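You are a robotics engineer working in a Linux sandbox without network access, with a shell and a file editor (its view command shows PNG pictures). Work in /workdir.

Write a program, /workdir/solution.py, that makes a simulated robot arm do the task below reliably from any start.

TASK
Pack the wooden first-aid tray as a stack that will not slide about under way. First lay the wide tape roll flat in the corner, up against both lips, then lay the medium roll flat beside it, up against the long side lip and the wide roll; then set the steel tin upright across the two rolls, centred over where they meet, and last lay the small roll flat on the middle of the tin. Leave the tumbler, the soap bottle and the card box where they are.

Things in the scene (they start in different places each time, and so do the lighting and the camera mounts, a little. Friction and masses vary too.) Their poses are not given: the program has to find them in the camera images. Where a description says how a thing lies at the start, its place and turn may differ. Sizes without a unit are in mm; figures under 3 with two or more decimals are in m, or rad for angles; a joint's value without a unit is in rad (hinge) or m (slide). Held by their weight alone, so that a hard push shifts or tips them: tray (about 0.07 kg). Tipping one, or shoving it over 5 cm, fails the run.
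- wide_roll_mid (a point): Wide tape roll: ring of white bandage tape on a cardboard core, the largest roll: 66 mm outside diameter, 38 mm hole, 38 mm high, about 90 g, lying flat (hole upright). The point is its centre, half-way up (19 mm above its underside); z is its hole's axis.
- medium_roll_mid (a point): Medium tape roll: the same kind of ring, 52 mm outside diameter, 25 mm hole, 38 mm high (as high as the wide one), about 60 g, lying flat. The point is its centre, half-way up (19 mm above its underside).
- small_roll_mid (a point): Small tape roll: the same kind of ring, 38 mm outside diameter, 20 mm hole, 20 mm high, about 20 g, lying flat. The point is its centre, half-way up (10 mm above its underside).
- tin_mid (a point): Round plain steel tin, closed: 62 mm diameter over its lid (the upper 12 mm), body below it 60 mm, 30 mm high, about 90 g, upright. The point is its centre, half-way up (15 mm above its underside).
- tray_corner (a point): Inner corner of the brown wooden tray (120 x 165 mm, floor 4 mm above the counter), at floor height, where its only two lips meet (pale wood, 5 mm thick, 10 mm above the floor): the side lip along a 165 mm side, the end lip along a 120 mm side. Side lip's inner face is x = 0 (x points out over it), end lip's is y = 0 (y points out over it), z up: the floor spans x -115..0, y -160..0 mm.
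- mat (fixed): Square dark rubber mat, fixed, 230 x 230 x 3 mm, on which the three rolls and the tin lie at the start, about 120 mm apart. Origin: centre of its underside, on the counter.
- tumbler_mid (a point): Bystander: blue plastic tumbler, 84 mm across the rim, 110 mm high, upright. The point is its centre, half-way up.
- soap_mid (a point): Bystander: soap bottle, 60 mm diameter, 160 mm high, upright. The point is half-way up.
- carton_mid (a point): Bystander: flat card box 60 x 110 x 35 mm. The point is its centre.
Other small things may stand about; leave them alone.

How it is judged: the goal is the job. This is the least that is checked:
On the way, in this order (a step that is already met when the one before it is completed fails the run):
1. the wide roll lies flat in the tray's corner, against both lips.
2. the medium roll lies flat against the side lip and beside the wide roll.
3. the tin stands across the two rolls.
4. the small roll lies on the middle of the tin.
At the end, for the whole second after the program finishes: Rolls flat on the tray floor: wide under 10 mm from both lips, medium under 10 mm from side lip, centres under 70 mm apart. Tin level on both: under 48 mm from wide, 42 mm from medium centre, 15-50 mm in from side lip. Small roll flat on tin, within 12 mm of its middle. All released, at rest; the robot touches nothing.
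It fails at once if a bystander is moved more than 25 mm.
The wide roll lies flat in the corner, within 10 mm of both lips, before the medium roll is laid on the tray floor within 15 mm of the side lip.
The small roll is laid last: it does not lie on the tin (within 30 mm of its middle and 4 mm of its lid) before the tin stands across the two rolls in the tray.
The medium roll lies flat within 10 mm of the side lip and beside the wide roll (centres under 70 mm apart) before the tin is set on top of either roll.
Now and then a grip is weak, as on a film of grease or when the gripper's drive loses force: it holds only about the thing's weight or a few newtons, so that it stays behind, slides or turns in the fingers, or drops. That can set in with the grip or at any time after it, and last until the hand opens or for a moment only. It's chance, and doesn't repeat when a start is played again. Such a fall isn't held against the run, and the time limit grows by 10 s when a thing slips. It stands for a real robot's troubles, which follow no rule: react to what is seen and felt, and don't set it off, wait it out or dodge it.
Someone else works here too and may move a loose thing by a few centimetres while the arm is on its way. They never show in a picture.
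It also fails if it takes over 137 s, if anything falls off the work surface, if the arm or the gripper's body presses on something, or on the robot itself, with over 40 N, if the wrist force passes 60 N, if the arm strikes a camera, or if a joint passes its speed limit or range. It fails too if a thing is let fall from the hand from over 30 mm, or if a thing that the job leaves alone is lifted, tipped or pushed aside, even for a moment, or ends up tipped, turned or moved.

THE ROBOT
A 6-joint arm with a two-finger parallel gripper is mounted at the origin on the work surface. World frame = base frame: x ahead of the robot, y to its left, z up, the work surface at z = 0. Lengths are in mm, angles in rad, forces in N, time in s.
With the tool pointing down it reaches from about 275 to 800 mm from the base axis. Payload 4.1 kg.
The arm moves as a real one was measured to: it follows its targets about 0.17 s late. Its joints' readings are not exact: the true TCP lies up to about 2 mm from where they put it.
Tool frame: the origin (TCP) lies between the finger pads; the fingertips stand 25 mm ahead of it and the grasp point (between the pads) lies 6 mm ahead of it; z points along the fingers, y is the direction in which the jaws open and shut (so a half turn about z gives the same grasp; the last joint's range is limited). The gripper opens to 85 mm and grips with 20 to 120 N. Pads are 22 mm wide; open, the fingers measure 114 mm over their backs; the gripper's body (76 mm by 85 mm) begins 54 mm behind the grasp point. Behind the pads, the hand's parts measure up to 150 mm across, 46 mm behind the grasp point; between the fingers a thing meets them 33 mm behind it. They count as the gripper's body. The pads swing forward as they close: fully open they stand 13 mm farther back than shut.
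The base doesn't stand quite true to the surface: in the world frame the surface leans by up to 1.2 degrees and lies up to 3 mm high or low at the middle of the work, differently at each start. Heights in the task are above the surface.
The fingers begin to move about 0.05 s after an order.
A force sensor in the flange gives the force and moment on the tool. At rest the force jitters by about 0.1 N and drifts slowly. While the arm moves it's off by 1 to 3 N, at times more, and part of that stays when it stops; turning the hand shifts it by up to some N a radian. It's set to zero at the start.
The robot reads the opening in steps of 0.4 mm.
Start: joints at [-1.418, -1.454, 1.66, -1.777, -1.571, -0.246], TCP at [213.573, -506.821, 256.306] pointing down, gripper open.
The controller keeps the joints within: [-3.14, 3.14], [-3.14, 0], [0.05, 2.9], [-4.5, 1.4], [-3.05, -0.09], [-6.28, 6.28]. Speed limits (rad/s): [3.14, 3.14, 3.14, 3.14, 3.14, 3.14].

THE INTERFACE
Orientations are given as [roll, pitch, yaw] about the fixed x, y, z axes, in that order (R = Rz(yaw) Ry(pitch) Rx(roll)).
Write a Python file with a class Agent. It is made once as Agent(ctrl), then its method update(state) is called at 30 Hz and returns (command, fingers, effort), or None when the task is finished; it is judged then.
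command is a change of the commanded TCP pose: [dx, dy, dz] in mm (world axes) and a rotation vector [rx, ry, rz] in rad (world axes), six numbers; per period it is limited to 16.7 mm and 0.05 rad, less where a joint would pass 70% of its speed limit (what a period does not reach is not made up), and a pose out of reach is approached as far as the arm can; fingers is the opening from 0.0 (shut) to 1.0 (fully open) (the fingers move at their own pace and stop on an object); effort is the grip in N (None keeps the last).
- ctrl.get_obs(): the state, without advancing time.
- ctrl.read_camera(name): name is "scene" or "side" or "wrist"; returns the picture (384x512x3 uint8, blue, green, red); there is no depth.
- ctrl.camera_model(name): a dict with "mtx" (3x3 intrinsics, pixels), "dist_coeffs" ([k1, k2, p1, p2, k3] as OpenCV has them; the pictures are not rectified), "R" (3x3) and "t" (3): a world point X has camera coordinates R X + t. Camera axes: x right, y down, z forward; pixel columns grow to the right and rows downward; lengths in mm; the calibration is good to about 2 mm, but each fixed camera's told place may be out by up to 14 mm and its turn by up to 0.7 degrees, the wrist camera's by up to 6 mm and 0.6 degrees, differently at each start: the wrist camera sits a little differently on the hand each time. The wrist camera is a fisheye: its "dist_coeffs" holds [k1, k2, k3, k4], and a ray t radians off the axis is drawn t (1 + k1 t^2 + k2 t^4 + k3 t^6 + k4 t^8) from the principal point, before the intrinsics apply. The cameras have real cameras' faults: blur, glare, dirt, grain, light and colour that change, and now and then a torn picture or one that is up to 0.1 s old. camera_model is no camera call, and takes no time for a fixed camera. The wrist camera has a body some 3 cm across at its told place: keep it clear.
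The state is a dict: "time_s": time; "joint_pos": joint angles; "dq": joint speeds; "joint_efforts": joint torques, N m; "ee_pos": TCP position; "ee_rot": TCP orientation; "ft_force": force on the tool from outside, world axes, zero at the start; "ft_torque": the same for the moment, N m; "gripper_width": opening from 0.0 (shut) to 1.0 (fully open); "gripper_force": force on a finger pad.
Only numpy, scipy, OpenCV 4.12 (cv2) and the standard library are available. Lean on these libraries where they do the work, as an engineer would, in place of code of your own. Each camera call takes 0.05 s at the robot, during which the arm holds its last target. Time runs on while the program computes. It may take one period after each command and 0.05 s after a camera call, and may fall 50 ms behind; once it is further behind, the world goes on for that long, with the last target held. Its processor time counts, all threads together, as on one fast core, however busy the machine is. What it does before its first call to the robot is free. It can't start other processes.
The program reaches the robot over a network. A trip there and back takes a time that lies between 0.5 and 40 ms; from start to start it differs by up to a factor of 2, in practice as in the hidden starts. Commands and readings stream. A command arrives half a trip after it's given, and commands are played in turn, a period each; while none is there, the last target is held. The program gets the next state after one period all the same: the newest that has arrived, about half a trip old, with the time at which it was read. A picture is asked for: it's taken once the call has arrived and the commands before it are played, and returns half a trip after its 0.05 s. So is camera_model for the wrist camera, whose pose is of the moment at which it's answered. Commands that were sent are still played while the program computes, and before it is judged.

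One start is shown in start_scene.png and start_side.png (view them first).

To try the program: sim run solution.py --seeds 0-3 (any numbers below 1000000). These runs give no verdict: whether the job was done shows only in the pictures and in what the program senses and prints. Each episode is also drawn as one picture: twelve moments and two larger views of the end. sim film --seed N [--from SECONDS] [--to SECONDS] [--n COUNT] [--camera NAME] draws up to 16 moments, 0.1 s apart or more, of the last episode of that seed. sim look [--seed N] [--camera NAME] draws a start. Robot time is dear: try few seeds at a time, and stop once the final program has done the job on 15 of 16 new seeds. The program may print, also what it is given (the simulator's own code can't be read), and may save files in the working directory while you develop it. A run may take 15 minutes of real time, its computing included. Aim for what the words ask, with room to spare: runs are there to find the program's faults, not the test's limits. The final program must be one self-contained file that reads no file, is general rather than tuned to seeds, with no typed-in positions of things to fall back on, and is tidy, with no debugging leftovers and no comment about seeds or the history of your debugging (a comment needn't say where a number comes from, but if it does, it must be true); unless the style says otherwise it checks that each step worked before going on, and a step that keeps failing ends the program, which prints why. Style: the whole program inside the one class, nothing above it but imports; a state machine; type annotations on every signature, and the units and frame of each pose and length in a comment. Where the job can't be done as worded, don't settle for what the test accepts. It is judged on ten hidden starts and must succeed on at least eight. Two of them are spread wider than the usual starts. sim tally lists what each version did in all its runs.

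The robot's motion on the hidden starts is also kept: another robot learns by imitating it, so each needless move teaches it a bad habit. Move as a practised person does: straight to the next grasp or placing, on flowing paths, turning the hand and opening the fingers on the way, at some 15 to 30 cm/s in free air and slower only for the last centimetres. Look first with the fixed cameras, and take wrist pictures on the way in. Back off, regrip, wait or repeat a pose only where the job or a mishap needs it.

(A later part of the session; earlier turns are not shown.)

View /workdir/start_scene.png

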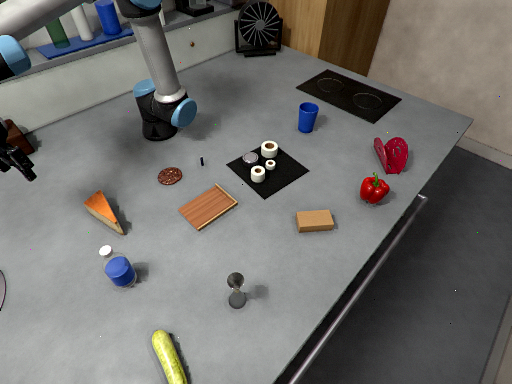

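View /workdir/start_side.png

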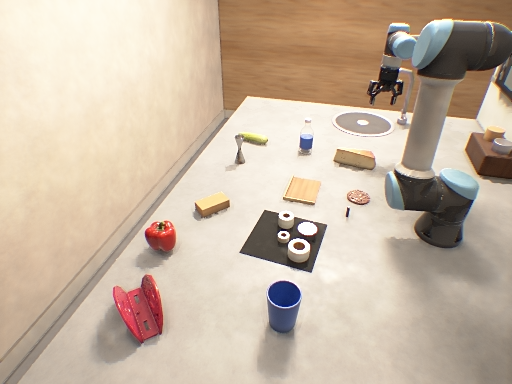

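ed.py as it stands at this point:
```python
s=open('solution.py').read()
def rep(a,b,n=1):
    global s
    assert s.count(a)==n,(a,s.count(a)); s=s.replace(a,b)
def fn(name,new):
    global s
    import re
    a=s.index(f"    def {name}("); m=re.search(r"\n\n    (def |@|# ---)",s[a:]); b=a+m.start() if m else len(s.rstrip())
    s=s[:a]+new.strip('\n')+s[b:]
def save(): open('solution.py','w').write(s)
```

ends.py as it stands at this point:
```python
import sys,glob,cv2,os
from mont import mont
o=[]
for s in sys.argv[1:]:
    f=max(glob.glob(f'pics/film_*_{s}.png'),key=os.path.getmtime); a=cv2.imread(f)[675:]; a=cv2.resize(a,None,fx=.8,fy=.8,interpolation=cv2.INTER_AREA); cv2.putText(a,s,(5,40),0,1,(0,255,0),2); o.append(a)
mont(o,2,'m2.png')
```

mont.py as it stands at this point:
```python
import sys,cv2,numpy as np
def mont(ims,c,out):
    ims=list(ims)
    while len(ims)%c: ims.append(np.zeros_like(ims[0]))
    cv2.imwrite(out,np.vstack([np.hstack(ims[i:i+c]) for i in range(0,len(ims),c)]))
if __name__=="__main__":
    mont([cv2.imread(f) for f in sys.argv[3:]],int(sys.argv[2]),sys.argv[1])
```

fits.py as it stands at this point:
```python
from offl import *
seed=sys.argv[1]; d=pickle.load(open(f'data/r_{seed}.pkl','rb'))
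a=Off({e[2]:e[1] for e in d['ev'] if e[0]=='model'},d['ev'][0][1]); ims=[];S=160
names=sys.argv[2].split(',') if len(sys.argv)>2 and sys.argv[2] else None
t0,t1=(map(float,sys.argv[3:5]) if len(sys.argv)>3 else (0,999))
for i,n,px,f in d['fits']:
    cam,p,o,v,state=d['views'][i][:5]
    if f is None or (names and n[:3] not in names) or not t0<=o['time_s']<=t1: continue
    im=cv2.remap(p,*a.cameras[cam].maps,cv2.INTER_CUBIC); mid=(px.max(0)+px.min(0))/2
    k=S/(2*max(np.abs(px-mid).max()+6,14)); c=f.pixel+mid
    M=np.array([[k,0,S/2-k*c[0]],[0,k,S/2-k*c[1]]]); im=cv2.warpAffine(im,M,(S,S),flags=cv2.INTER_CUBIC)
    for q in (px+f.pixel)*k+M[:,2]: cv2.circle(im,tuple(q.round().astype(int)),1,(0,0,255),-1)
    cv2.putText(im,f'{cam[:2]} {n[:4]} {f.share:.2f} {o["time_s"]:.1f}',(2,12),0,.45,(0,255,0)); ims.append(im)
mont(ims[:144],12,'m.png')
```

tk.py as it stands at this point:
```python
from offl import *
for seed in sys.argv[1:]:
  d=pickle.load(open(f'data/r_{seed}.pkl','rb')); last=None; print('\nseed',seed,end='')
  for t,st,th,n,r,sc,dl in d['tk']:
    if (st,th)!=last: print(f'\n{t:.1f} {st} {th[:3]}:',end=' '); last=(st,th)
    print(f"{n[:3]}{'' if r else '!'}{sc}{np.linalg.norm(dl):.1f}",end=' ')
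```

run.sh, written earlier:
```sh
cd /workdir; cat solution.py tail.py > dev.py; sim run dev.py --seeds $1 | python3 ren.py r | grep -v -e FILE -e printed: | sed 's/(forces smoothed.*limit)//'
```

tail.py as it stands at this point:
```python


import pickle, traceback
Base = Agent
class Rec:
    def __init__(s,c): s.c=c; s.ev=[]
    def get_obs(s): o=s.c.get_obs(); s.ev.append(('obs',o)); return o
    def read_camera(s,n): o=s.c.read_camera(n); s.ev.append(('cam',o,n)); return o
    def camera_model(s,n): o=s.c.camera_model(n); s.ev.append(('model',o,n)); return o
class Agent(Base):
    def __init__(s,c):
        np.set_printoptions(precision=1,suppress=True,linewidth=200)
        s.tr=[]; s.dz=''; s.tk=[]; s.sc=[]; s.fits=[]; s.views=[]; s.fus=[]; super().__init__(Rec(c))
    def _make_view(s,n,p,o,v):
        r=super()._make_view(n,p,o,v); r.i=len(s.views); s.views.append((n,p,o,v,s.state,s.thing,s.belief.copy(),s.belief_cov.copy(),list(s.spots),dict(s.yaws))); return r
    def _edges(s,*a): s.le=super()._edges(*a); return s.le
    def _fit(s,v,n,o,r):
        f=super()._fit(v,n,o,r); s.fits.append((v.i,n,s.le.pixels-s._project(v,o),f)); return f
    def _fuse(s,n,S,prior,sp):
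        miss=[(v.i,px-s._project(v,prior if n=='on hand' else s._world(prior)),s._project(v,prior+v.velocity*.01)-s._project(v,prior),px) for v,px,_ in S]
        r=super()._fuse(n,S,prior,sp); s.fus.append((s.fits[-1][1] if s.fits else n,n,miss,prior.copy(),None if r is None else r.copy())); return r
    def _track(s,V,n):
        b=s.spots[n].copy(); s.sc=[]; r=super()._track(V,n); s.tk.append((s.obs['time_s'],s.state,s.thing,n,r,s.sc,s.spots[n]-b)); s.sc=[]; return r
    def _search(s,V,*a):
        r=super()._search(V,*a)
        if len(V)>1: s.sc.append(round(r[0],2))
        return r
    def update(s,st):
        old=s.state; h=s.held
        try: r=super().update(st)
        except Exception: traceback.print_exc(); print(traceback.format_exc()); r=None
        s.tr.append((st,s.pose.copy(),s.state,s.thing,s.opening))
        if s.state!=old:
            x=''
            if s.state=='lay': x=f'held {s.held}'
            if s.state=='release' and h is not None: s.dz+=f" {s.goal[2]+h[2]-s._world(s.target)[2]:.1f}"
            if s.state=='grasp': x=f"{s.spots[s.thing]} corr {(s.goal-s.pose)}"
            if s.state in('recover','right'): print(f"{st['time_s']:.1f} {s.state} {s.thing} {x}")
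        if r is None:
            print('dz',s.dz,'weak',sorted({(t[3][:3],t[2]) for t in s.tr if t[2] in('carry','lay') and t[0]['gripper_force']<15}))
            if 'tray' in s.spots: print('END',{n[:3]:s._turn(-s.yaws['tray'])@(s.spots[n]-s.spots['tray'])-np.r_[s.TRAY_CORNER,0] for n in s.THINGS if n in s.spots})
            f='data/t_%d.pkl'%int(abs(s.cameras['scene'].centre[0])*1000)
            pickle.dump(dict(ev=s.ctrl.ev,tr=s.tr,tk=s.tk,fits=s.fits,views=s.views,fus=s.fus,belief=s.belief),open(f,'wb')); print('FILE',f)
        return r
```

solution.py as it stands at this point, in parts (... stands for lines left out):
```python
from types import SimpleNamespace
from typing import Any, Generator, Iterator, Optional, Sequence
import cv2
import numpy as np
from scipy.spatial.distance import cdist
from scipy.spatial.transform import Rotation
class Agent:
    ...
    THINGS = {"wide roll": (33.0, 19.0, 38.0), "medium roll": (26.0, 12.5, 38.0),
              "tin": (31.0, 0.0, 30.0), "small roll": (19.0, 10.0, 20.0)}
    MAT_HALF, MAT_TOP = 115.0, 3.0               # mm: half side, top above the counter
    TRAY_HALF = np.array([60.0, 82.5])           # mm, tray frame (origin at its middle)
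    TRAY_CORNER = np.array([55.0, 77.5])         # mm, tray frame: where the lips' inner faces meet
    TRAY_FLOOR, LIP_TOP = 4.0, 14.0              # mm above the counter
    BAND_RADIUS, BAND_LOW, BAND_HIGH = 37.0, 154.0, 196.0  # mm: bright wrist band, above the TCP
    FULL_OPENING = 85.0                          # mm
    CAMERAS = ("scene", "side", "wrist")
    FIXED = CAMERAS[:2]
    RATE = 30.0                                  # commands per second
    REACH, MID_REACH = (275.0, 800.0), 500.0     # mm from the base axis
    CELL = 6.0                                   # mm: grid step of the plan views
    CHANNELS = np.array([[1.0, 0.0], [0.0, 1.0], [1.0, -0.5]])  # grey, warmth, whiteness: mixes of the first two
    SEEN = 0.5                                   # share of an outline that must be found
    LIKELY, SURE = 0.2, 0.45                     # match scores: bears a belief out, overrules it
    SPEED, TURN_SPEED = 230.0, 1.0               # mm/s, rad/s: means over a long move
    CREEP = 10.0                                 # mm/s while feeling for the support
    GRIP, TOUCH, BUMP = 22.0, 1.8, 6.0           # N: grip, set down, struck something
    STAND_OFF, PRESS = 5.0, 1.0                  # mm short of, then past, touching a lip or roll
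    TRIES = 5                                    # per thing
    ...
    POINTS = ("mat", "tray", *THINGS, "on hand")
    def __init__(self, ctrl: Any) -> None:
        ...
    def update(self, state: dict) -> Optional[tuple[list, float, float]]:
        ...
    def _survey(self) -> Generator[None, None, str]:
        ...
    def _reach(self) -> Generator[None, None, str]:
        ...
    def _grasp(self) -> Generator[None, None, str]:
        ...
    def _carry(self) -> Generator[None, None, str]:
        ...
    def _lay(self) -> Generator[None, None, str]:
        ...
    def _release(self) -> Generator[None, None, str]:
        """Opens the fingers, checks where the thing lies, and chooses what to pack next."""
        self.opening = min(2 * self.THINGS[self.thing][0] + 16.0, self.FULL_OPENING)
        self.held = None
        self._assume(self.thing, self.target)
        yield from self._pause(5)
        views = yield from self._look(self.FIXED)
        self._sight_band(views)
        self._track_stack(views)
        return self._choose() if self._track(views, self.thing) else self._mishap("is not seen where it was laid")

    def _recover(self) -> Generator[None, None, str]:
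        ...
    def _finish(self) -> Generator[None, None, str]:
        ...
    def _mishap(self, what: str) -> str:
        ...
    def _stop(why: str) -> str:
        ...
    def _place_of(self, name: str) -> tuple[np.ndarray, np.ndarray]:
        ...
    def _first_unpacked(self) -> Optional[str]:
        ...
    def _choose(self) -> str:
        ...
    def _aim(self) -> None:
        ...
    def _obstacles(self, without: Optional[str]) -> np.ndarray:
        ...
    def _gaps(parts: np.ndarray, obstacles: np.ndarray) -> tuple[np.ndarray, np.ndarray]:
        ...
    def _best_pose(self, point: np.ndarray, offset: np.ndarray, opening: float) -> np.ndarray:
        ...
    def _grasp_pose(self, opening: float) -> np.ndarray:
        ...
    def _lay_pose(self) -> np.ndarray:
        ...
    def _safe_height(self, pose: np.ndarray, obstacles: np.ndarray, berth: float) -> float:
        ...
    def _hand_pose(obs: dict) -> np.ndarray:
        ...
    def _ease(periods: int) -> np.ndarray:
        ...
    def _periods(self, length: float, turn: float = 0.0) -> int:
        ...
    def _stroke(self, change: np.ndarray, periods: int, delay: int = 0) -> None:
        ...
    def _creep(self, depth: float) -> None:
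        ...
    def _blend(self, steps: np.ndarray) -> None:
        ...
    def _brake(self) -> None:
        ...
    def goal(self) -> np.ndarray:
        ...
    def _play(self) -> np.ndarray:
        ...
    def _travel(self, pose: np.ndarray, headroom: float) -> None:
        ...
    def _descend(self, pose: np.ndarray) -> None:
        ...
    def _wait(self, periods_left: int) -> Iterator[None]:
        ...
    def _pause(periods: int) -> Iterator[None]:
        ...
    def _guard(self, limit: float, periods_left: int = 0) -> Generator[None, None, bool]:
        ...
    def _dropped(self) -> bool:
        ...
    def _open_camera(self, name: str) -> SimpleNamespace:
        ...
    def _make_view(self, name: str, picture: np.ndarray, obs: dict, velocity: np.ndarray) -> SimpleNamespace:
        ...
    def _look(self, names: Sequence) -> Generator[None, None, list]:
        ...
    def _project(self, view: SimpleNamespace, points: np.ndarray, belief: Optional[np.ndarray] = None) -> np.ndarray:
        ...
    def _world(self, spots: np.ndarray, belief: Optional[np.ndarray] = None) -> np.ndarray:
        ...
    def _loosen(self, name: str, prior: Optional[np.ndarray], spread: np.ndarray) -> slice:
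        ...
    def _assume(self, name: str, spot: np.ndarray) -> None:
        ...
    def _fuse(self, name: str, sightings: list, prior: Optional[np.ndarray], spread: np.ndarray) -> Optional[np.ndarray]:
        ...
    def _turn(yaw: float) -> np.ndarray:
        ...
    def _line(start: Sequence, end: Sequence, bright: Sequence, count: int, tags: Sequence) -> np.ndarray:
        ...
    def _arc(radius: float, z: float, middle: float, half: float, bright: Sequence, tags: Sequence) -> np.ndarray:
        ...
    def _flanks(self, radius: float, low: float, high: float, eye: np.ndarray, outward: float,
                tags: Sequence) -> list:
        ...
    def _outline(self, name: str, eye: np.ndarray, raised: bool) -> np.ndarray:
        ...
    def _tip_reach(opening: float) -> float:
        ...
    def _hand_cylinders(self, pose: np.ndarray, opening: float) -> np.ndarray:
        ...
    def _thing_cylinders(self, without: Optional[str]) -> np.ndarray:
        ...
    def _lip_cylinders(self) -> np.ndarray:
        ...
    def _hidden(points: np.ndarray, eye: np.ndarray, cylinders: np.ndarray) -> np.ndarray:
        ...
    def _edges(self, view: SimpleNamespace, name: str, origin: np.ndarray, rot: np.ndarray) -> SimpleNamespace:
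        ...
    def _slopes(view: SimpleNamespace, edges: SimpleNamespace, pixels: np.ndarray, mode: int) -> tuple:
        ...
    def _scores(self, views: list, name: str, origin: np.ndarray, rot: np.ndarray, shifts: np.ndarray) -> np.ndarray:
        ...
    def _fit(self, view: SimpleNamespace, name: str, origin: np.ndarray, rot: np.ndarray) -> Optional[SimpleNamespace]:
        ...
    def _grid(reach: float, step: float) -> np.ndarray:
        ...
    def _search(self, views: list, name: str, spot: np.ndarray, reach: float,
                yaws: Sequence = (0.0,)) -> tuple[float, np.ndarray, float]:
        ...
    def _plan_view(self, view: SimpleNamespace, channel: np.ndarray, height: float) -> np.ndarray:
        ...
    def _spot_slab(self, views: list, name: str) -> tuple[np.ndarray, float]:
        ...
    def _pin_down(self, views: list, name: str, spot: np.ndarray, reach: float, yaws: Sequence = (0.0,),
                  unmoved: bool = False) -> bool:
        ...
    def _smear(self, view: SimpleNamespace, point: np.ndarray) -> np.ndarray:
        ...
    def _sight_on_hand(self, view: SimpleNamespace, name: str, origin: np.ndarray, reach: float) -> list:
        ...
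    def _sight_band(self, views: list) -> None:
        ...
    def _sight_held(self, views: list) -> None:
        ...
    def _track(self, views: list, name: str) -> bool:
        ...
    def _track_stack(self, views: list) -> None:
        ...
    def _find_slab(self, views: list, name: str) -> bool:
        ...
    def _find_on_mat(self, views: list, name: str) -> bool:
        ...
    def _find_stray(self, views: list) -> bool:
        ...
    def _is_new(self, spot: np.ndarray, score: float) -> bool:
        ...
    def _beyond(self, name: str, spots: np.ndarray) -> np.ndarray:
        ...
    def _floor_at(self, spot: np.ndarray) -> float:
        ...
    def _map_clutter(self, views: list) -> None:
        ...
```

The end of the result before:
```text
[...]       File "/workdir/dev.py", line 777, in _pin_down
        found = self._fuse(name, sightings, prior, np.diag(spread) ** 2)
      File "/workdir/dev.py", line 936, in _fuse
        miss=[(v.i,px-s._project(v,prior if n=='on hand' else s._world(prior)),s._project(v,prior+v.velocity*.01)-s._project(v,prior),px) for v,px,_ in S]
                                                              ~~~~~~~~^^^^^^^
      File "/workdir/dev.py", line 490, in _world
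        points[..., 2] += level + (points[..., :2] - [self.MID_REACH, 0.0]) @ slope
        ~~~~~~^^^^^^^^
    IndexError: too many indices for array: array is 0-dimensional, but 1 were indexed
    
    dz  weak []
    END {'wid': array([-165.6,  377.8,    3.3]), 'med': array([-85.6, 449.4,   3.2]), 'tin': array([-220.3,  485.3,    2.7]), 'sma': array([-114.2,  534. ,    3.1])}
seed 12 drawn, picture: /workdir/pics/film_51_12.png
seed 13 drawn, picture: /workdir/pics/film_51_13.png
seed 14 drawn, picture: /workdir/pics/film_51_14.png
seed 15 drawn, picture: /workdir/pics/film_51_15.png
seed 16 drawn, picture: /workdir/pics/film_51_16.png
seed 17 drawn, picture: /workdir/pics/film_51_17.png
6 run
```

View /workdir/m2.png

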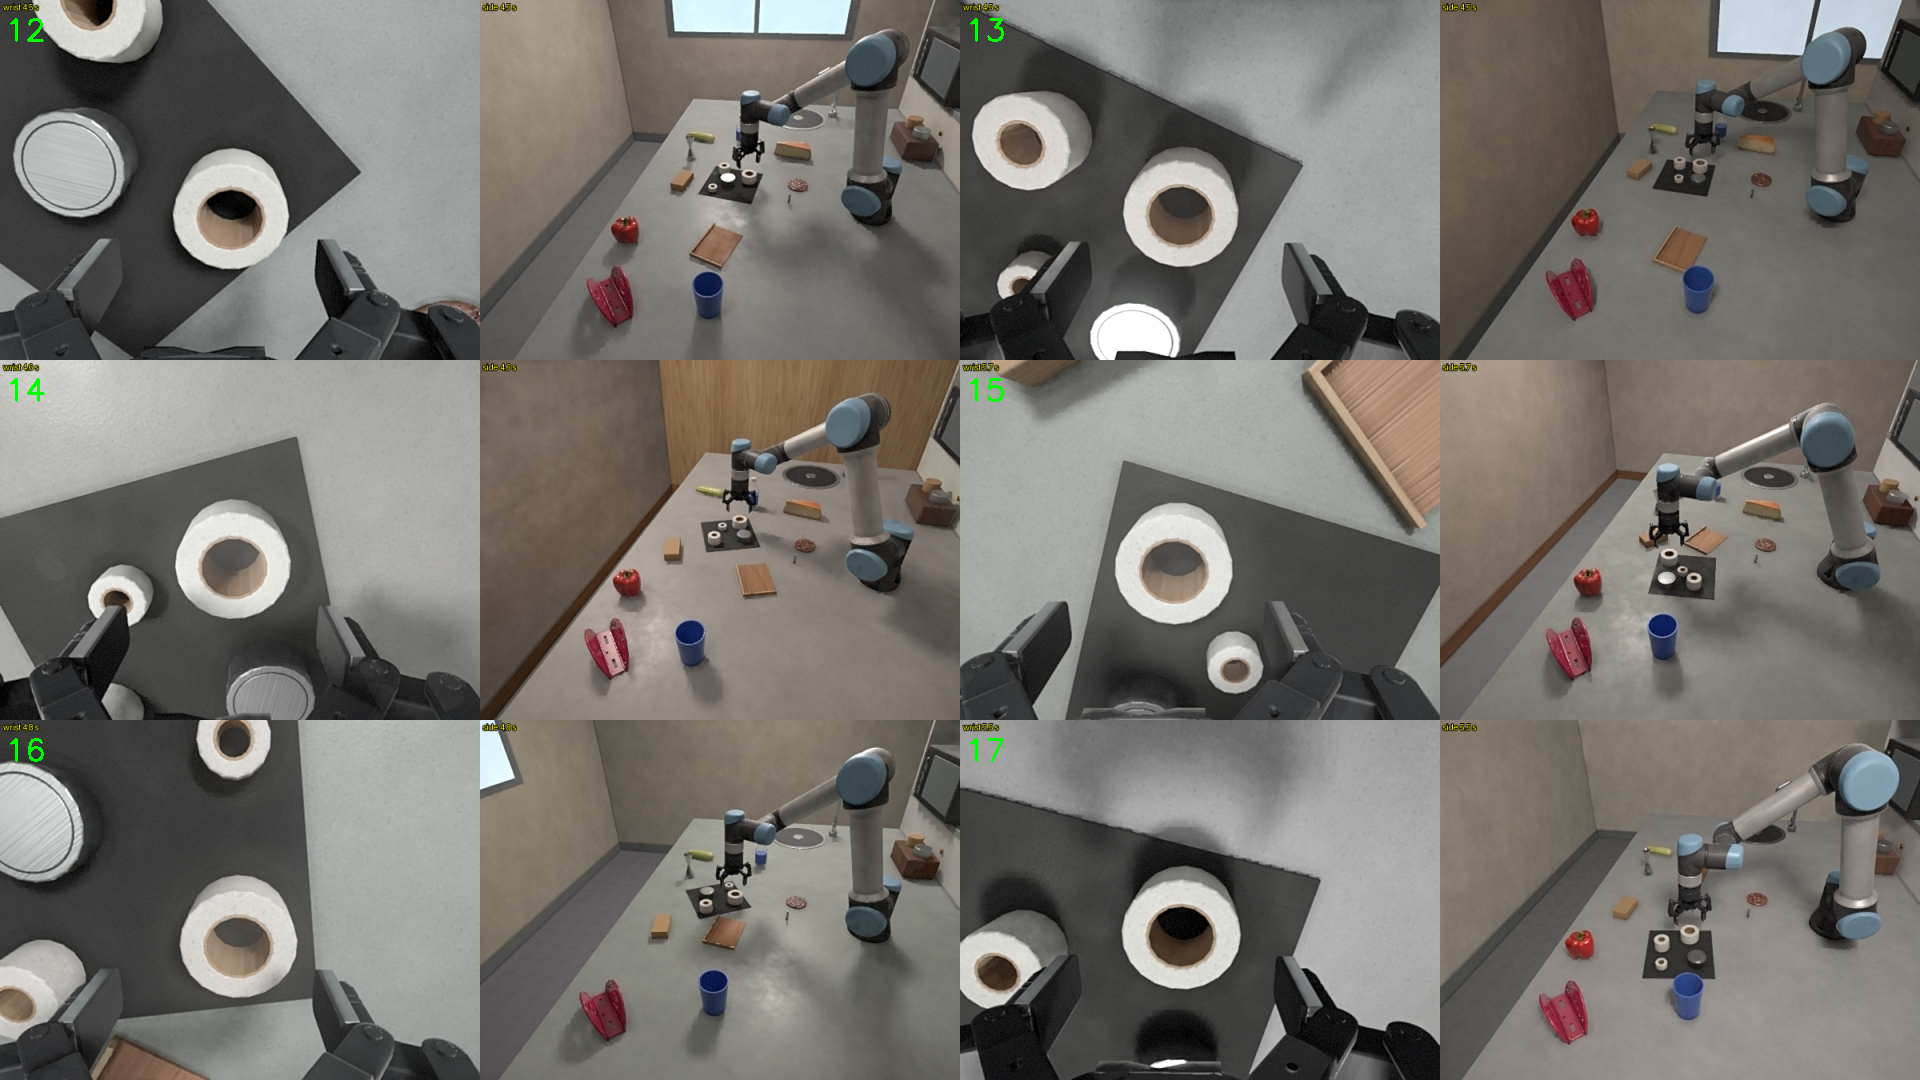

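```bash
cd /workdir; python3 - <<'E'
t=open('tail.py').read()
t=t.replace("    def _fuse(s,n,S,prior,sp):\n","    def _fuse(s,n,S,prior,sp):\n        if prior is None: return super()._fuse(n,S,prior,sp)\n").replace("traceback.print_exc(); print(traceback.format_exc())","print(traceback.format_exc()[-700:])")
open('tail.py','w').write(t)
from ed import *
rep("self._assume(self.thing, self.target)","self._assume(self.thing, self.target + self.PRESS * self.push)");save()
E
bash run.sh 12 inject.py | tee o.txt; grep -q Error o.txt || bash run.sh 13-17 inject.py;  python3 ends.py 12 13 14 15 16 17
```

View /workdir/m2.png

```text
seed 12: stopped at 49.40 s: the force at the wrist passed 60 N (49.4 s, 2.32 s of it while the program computed)
  peaks : {'wrist_N': 61.83, 'joint_speed': 0.4}
    INJECT wide roll 4.9
    The wide roll slipped from the fingers.
    5.3 recover wide roll 
    The wide roll is not in its place; picking it up again.
    INJECT medium roll 18.2
    The medium roll slipped from the fingers.
    18.5 recover medium roll 
    The medium roll is not in its place; picking it up again.
    The medium roll is not between the pads.
    22.3 recover medium roll 
    The medium roll is not in its place; picking it up again.
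    The medium roll is not seen where it was laid.
    29.9 recover medium roll 
    The medium roll is not in its place; picking it up again.
    INJECT tin 41.7
    The tin slipped from the fingers.
    42.3 recover tin 
    The tin is not in its place; picking it up again.
    The tin is not between the pads.
    46.3 recover tin 
    The tin is not in its place; picking it up again.
seed 12 drawn, picture: /workdir/pics/film_52_12.png
1 run
seed 13: stopped at 16.33 s: the force at the wrist passed 60 N (16.33 s, 1.4 s of it while the program computed)
  peaks : {'wrist_N': 62.21, 'joint_speed': 0.19}; upsets: ['tray was moved 32 mm at 5.9 s']
    INJECT wide roll 7.0
    The wide roll touched down early; looking again.
    The wide roll slipped from the fingers.
    7.6 recover wide roll 
    INJECT medium roll 15.9
    The medium roll slipped from the fingers.
    16.2 recover medium roll 
seed 14: ran (45.71 s, 1.98 s of it while the program computed)
  peaks : {'wrist_N': 15.33, 'joint_speed': 0.23}
    INJECT wide roll 5.0
    The wide roll slipped from the fingers.
    5.3 recover wide roll 
    The wide roll is not in its place; picking it up again.
    INJECT medium roll 17.0
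    The medium roll slipped from the fingers.
    17.5 recover medium roll 
    The medium roll is not in its place; picking it up again.
    INJECT tin 27.2
    The tin slipped from the fingers.
    27.6 recover tin 
    The tin is not in its place; picking it up again.
    INJECT small roll 37.2
    The small roll slipped from the fingers.
    37.5 recover small roll 
    The small roll is not in its place; picking it up again.
    The tray is packed.
    dz  0.1 2.1 7.5 6.2 weak [('med', 'carry'), ('sma', 'carry'), ('tin', 'carry'), ('wid', 'carry')]
    END {'wid': array([-34.2, -31.6,   3.1]), 'med': array([-25.7, -87.8,   5.9]), 'tin': array([-29.7, -63.5,  43.2]), 'sma': array([-30.6, -64.3,  73.7])}
seed 15: stopped at 28.77 s: the force at the wrist passed 60 N (28.77 s, 0.78 s of it while the program computed)
  peaks : {'wrist_N': 60.23, 'joint_speed': 0.26}
    INJECT wide roll 6.6
    The wide roll slipped from the fingers.
    7.0 recover wide roll 
    The wide roll is not in its place; picking it up again.
    INJECT medium roll 16.1
    The medium roll slipped from the fingers.
    16.5 recover medium roll 
    The medium roll is not in its place; picking it up again.
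    INJECT tin 28.1
    The tin slipped from the fingers.
    28.7 recover tin 
seed 16: ran (55.28 s, 2.02 s of it while the program computed)
  peaks : {'wrist_N': 56.2, 'joint_speed': 0.4}; upsets: ['tray was moved 20 mm at 2.9 s']
    INJECT wide roll 5.7
    The wide roll slipped from the fingers.
    6.1 recover wide roll 
    The wide roll is not in its place; picking it up again.
    INJECT medium roll 15.2
    The medium roll slipped from the fingers.
    15.5 recover medium roll 
    The medium roll is not in its place; picking it up again.
    INJECT tin 27.9
    The tin touched down early; looking again.
    The medium roll is not in its place; picking it up again.
    The tin is not in its place; picking it up again.
    INJECT small roll 47.6
    The small roll slipped from the fingers.
    48.1 recover small roll 
    The small roll is not in its place; picking it up again.
    The tray is packed.
    dz  -0.4 5.1 12.0 -0.6 -0.9 -0.6 weak [('med', 'carry'), ('sma', 'carry'), ('sma', 'lay'), ('tin', 'carry'), ('wid', 'carry')]
    END {'wid': array([-32.8, -34.2,   3.2]), 'med': array([-26.2, -92.1,   3.5]), 'tin': array([-29.3, -67.4,  41. ]), 'sma': array([-29.5, -66.4,  71.3])}
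seed 17: ran (54.82 s, 2.17 s of it while the program computed)
  peaks : {'wrist_N': 13.5, 'joint_speed': 0.25}
    INJECT wide roll 6.2
    The wide roll slipped from the fingers.
    6.5 recover wide roll 
    The wide roll is not in its place; picking it up again.
    INJECT medium roll 19.4
    The medium roll slipped from the fingers.
    19.7 recover medium roll 
    The medium roll is not in its place; picking it up again.
    INJECT tin 33.0
    The tin slipped from the fingers.
    33.3 recover tin 
    The tin is not in its place; picking it up again.
    INJECT small roll 45.2
    The small roll slipped from the fingers.
    45.5 recover small roll 
    The small roll is not in its place; picking it up again.
    The tray is packed.
    dz  -0.3 0.4 -1.8 0.0 weak [('med', 'carry'), ('sma', 'carry'), ('tin', 'carry'), ('wid', 'carry')]
    END {'wid': array([-33.6, -34.8,   4.2]), 'med': array([-26.5, -93.4,   4.1]), 'tin': array([-28.9, -67.7,  41.8]), 'sma': array([-28.6, -68.1,  72.5])}
seed 13 drawn, picture: /workdir/pics/film_57_13.png
seed 14 drawn, picture: /workdir/pics/film_57_14.png
seed 15 drawn, picture: /workdir/pics/film_57_15.png
seed 16 drawn, picture: /workdir/pics/film_57_16.png
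seed 17 drawn, picture: /workdir/pics/film_57_17.png
5 run
```

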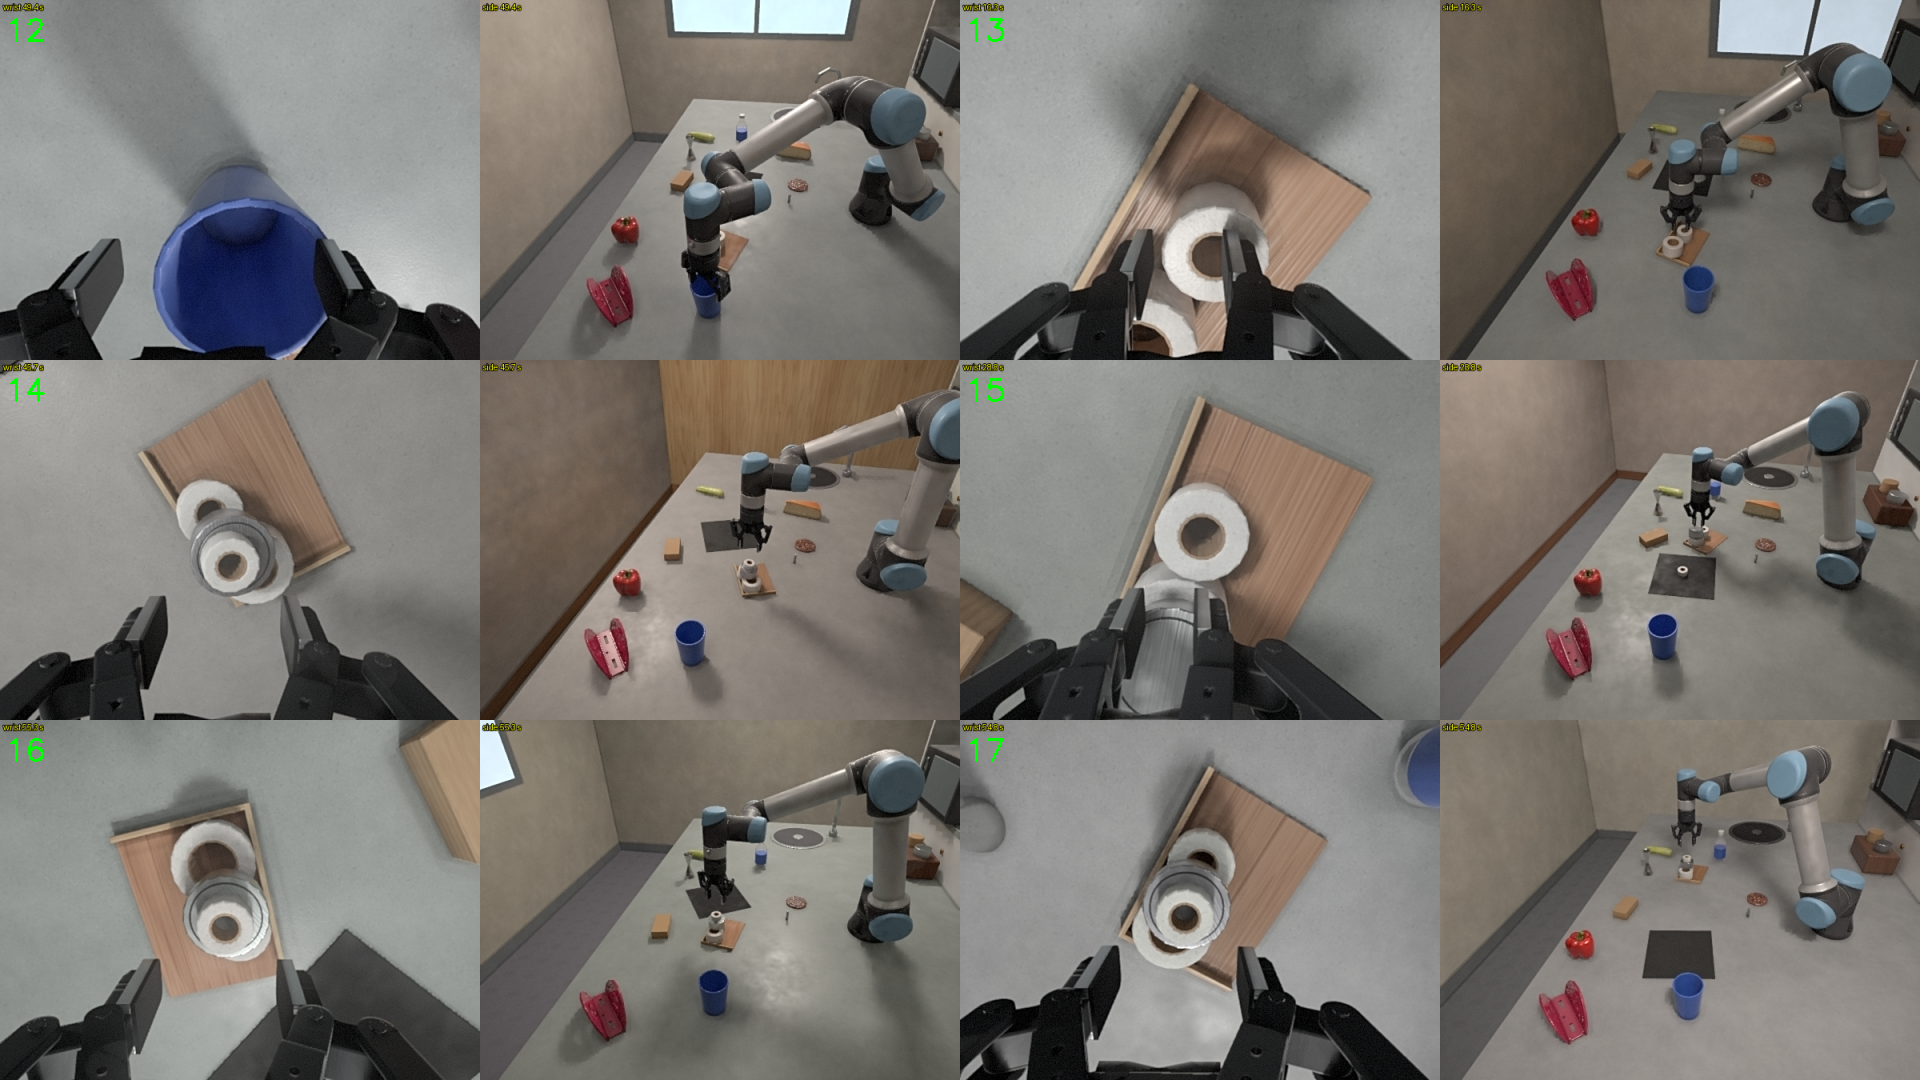

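```bash
cd /workdir; sim film --seed 12 --from 18 --to 45 --n 16 --camera wrist; sim film --seed 14 --from 17 --to 34 --n 16 --camera wrist; sim film --seed 16 --from 15 --to 31 --n 16 --camera wrist; python3 mont.py m2.png 2 $(ls -t pics/*.png | head -3 | tac); python3 fits.py 14 med,wid,tin 17 36; python3 tk.py 14 16
```

View /workdir/m2.png

View /workdir/m.png

```text
picture: /workdir/pics/part_0_12.png
picture: /workdir/pics/part_1_14.png
picture: /workdir/pics/part_2_16.png

seed 14
3.2 reach wid: wid[0.91, 0.91]0.2 tin[0.8, 0.8]0.3 sma[0.93, 0.93]0.1 
6.2 recover wid: tra[0.83]0.1 med[0.96, 0.96]0.2 tin[0.79, 0.79]0.3 sma[0.93, 0.93]0.1 
7.3 reach wid: wid[0.92, 0.92]0.1 tin[0.79, 0.79]0.1 sma[0.93, 0.93]0.0 
10.9 carry wid: tra[0.77]0.5 
12.4 release wid: tra[0.64]2.6 wid[0.84, 0.84]1.1 
14.6 reach med: med[0.92, 0.92]0.2 tin[0.8, 0.8]0.2 sma[0.88, 0.88]0.3 
17.5 carry med: tra[0.75]0.9 wid[0.84, 0.84]0.2 
18.4 recover med: tra[0.63]0.7 wid[0.83, 0.83]0.3 tin[0.8, 0.8]0.3 sma[0.92, 0.92]0.2 
19.6 reach med: med[0.64, 0.64]0.6 wid[0.82, 0.82]0.2 
21.7 carry med: tra[0.76]0.5 wid[0.76, 0.76]0.1 
23.2 release med: tra[0.67]1.7 wid[0.72, 0.72]1.2 med[0.61, 0.59]1.1 
25.2 reach tin: tin[0.78, 0.78]0.1 sma[0.92, 0.92]0.1 
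28.4 recover tin: tra[0.64]0.8 wid[0.85, 0.85]0.3 med[0.71, 0.71]0.5 sma[0.92, 0.92]0.1 
29.9 reach tin: tin[0.54, 0.54, 0.54, 0.54]0.5 med[0.72, 0.72]0.8 
32.3 carry tin: tra[0.67]0.3 wid[0.66, 0.66]0.4 med[0.48, 0.48, 0.48, 0.48]2.2 
33.1 release tin: tra[0.69]0.4 wid[0.44, 0.44, 0.42]0.0 med[0.49, 0.49, 0.47, 0.49]1.0 tin[0.44, 0.45, 0.36]0.0 
35.7 reach sma: sma[0.9, 0.9]0.1 
38.2 recover sma: tra[0.64]0.6 wid[0.59, 0.59]0.1 med![0.19, 0.19, 0.24]0.0 tin[0.53, 0.53, 0.53, 0.53]1.1 
39.5 reach sma: sma[0.9, 0.9]0.0 
42.6 carry sma: tra[0.65]0.4 wid[0.55, 0.55]0.1 med[0.47, 0.47, 0.49, 0.47]0.6 tin[0.46, 0.46, 0.45, 0.46]0.6 
43.4 release sma: tra[0.66]0.6 wid[0.53, 0.53, 0.52, 0.53]0.2 med[0.48, 0.48, 0.49, 0.48]0.5 tin[0.45, 0.46, 0.48, 0.44]0.8 sma[0.59, 0.59]1.3 
44.3 finish sma: tra[0.69]0.6 wid[0.53, 0.53, 0.53, 0.53]0.1 med[0.49, 0.49, 0.5, 0.48]0.2 tin[0.5, 0.5, 0.49, 0.47]1.1 sma[0.62, 0.62]0.6 
seed 16
3.4 reach wid: wid[0.92, 0.92]0.7 tin[0.86, 0.86]0.1 sma[0.82, 0.82]0.1 
7.0 recover wid: tra[0.46, 0.81, 0.81]19.7 med[0.96, 0.96]0.0 tin[0.87, 0.87]0.1 sma[0.96, 0.96]0.1 
8.1 reach wid: wid[0.75, 0.75]0.2 
10.3 carry wid: tra[0.81]0.8 
11.8 release wid: tra[0.79]2.5 wid[0.78, 0.78]0.4 
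13.4 reach med: med[0.96, 0.96]0.1 tin[0.87, 0.87]0.1 
16.3 recover med: tra[0.65]1.0 wid[0.81, 0.81]0.2 tin[0.92, 0.92]0.1 sma[0.96, 0.96]0.0 
17.7 reach med: med[0.42, 0.42, 0.43]0.0 wid[0.6, 0.6]0.3 
19.9 carry med: tra[0.73]0.3 wid[0.56, 0.56]0.2 
23.0 release med: tra[0.71]3.4 wid[0.66, 0.66]2.2 med[0.34, 0.34, 0.25]0.0 
24.9 reach tin: tin[0.82, 0.82]0.3 sma[0.83, 0.83]0.1 
27.8 carry tin: tra[0.77]0.2 wid[0.54, 0.54, 0.54, 0.54]0.8 med[0.55, 0.55, 0.6, 0.44]3.8 tra[0.67]0.4 wid[0.82, 0.82]0.9 med[0.81, 0.81]1.5 tra[0.66]0.1 wid[0.83, 0.83]0.1 med[0.84, 0.84]0.3 
30.9 release tin: tra[0.66]0.1 wid[0.82, 0.82]0.1 med[0.84, 0.84]0.1 tin[0.82, 0.62]7.5 
32.8 reach med: med[0.77, 0.77]0.2 wid[0.73, 0.73]0.0 
34.8 carry med: tra[0.72]0.3 wid[0.63, 0.63]0.0 
36.6 release med: tra[0.73]1.5 wid[0.67, 0.67]0.9 med[0.73, 0.73]0.1 
38.4 reach tin: tin[0.83, 0.83]0.3 sma[0.85, 0.85]0.0 
41.2 carry tin: tra[0.75]0.0 wid[0.54, 0.54, 0.54, 0.54]0.5 med[0.52, 0.52, 0.52, 0.52]0.3 
42.5 release tin: tra[0.77]0.4 wid[0.29, 0.29, 0.29]0.0 med[0.45, 0.45, 0.46, 0.45]0.2 tin[0.52, 0.52, 0.52, 0.52]0.4 
44.9 reach sma: sma[0.84, 0.84]0.1 
47.9 carry sma: tra[0.81]0.1 wid[0.5, 0.5, 0.49, 0.5]0.7 med[0.46, 0.46, 0.46, 0.46]0.1 tin[0.45, 0.45, 0.45, 0.45]1.2 
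48.8 recover sma: tra[0.79]2.1 wid[0.45, 0.45, 0.46, 0.45]0.0 med[0.44, 0.44, 0.44]0.0 tin[0.55, 0.55]1.8 
49.9 reach sma: sma[0.64, 0.64]0.4 wid[0.5, 0.5, 0.52, 0.5]0.0 med[0.46, 0.46, 0.44, 0.46]1.8 tin[0.57, 0.57]1.1 
51.8 carry sma: tra[0.82]0.2 wid[0.47, 0.47, 0.47, 0.47]0.0 med[0.44, 0.44, 0.43]0.0 tin[0.49, 0.49, 0.48, 0.49]0.3 
53.1 release sma: tra[0.79]0.2 wid[0.44, 0.44, 0.42]0.0 med[0.44, 0.44, 0.45]0.0 tin[0.51, 0.52, 0.43, 0.51]0.9 sma[0.71, 0.71]0.6 
53.9 finish sma: tra[0.81]0.1 wid[0.55, 0.55, 0.53, 0.55]1.3 med[0.42, 0.42, 0.37]0.0 tin[0.55, 0.55]0.3 sma[0.71, 0.71]0.3
```

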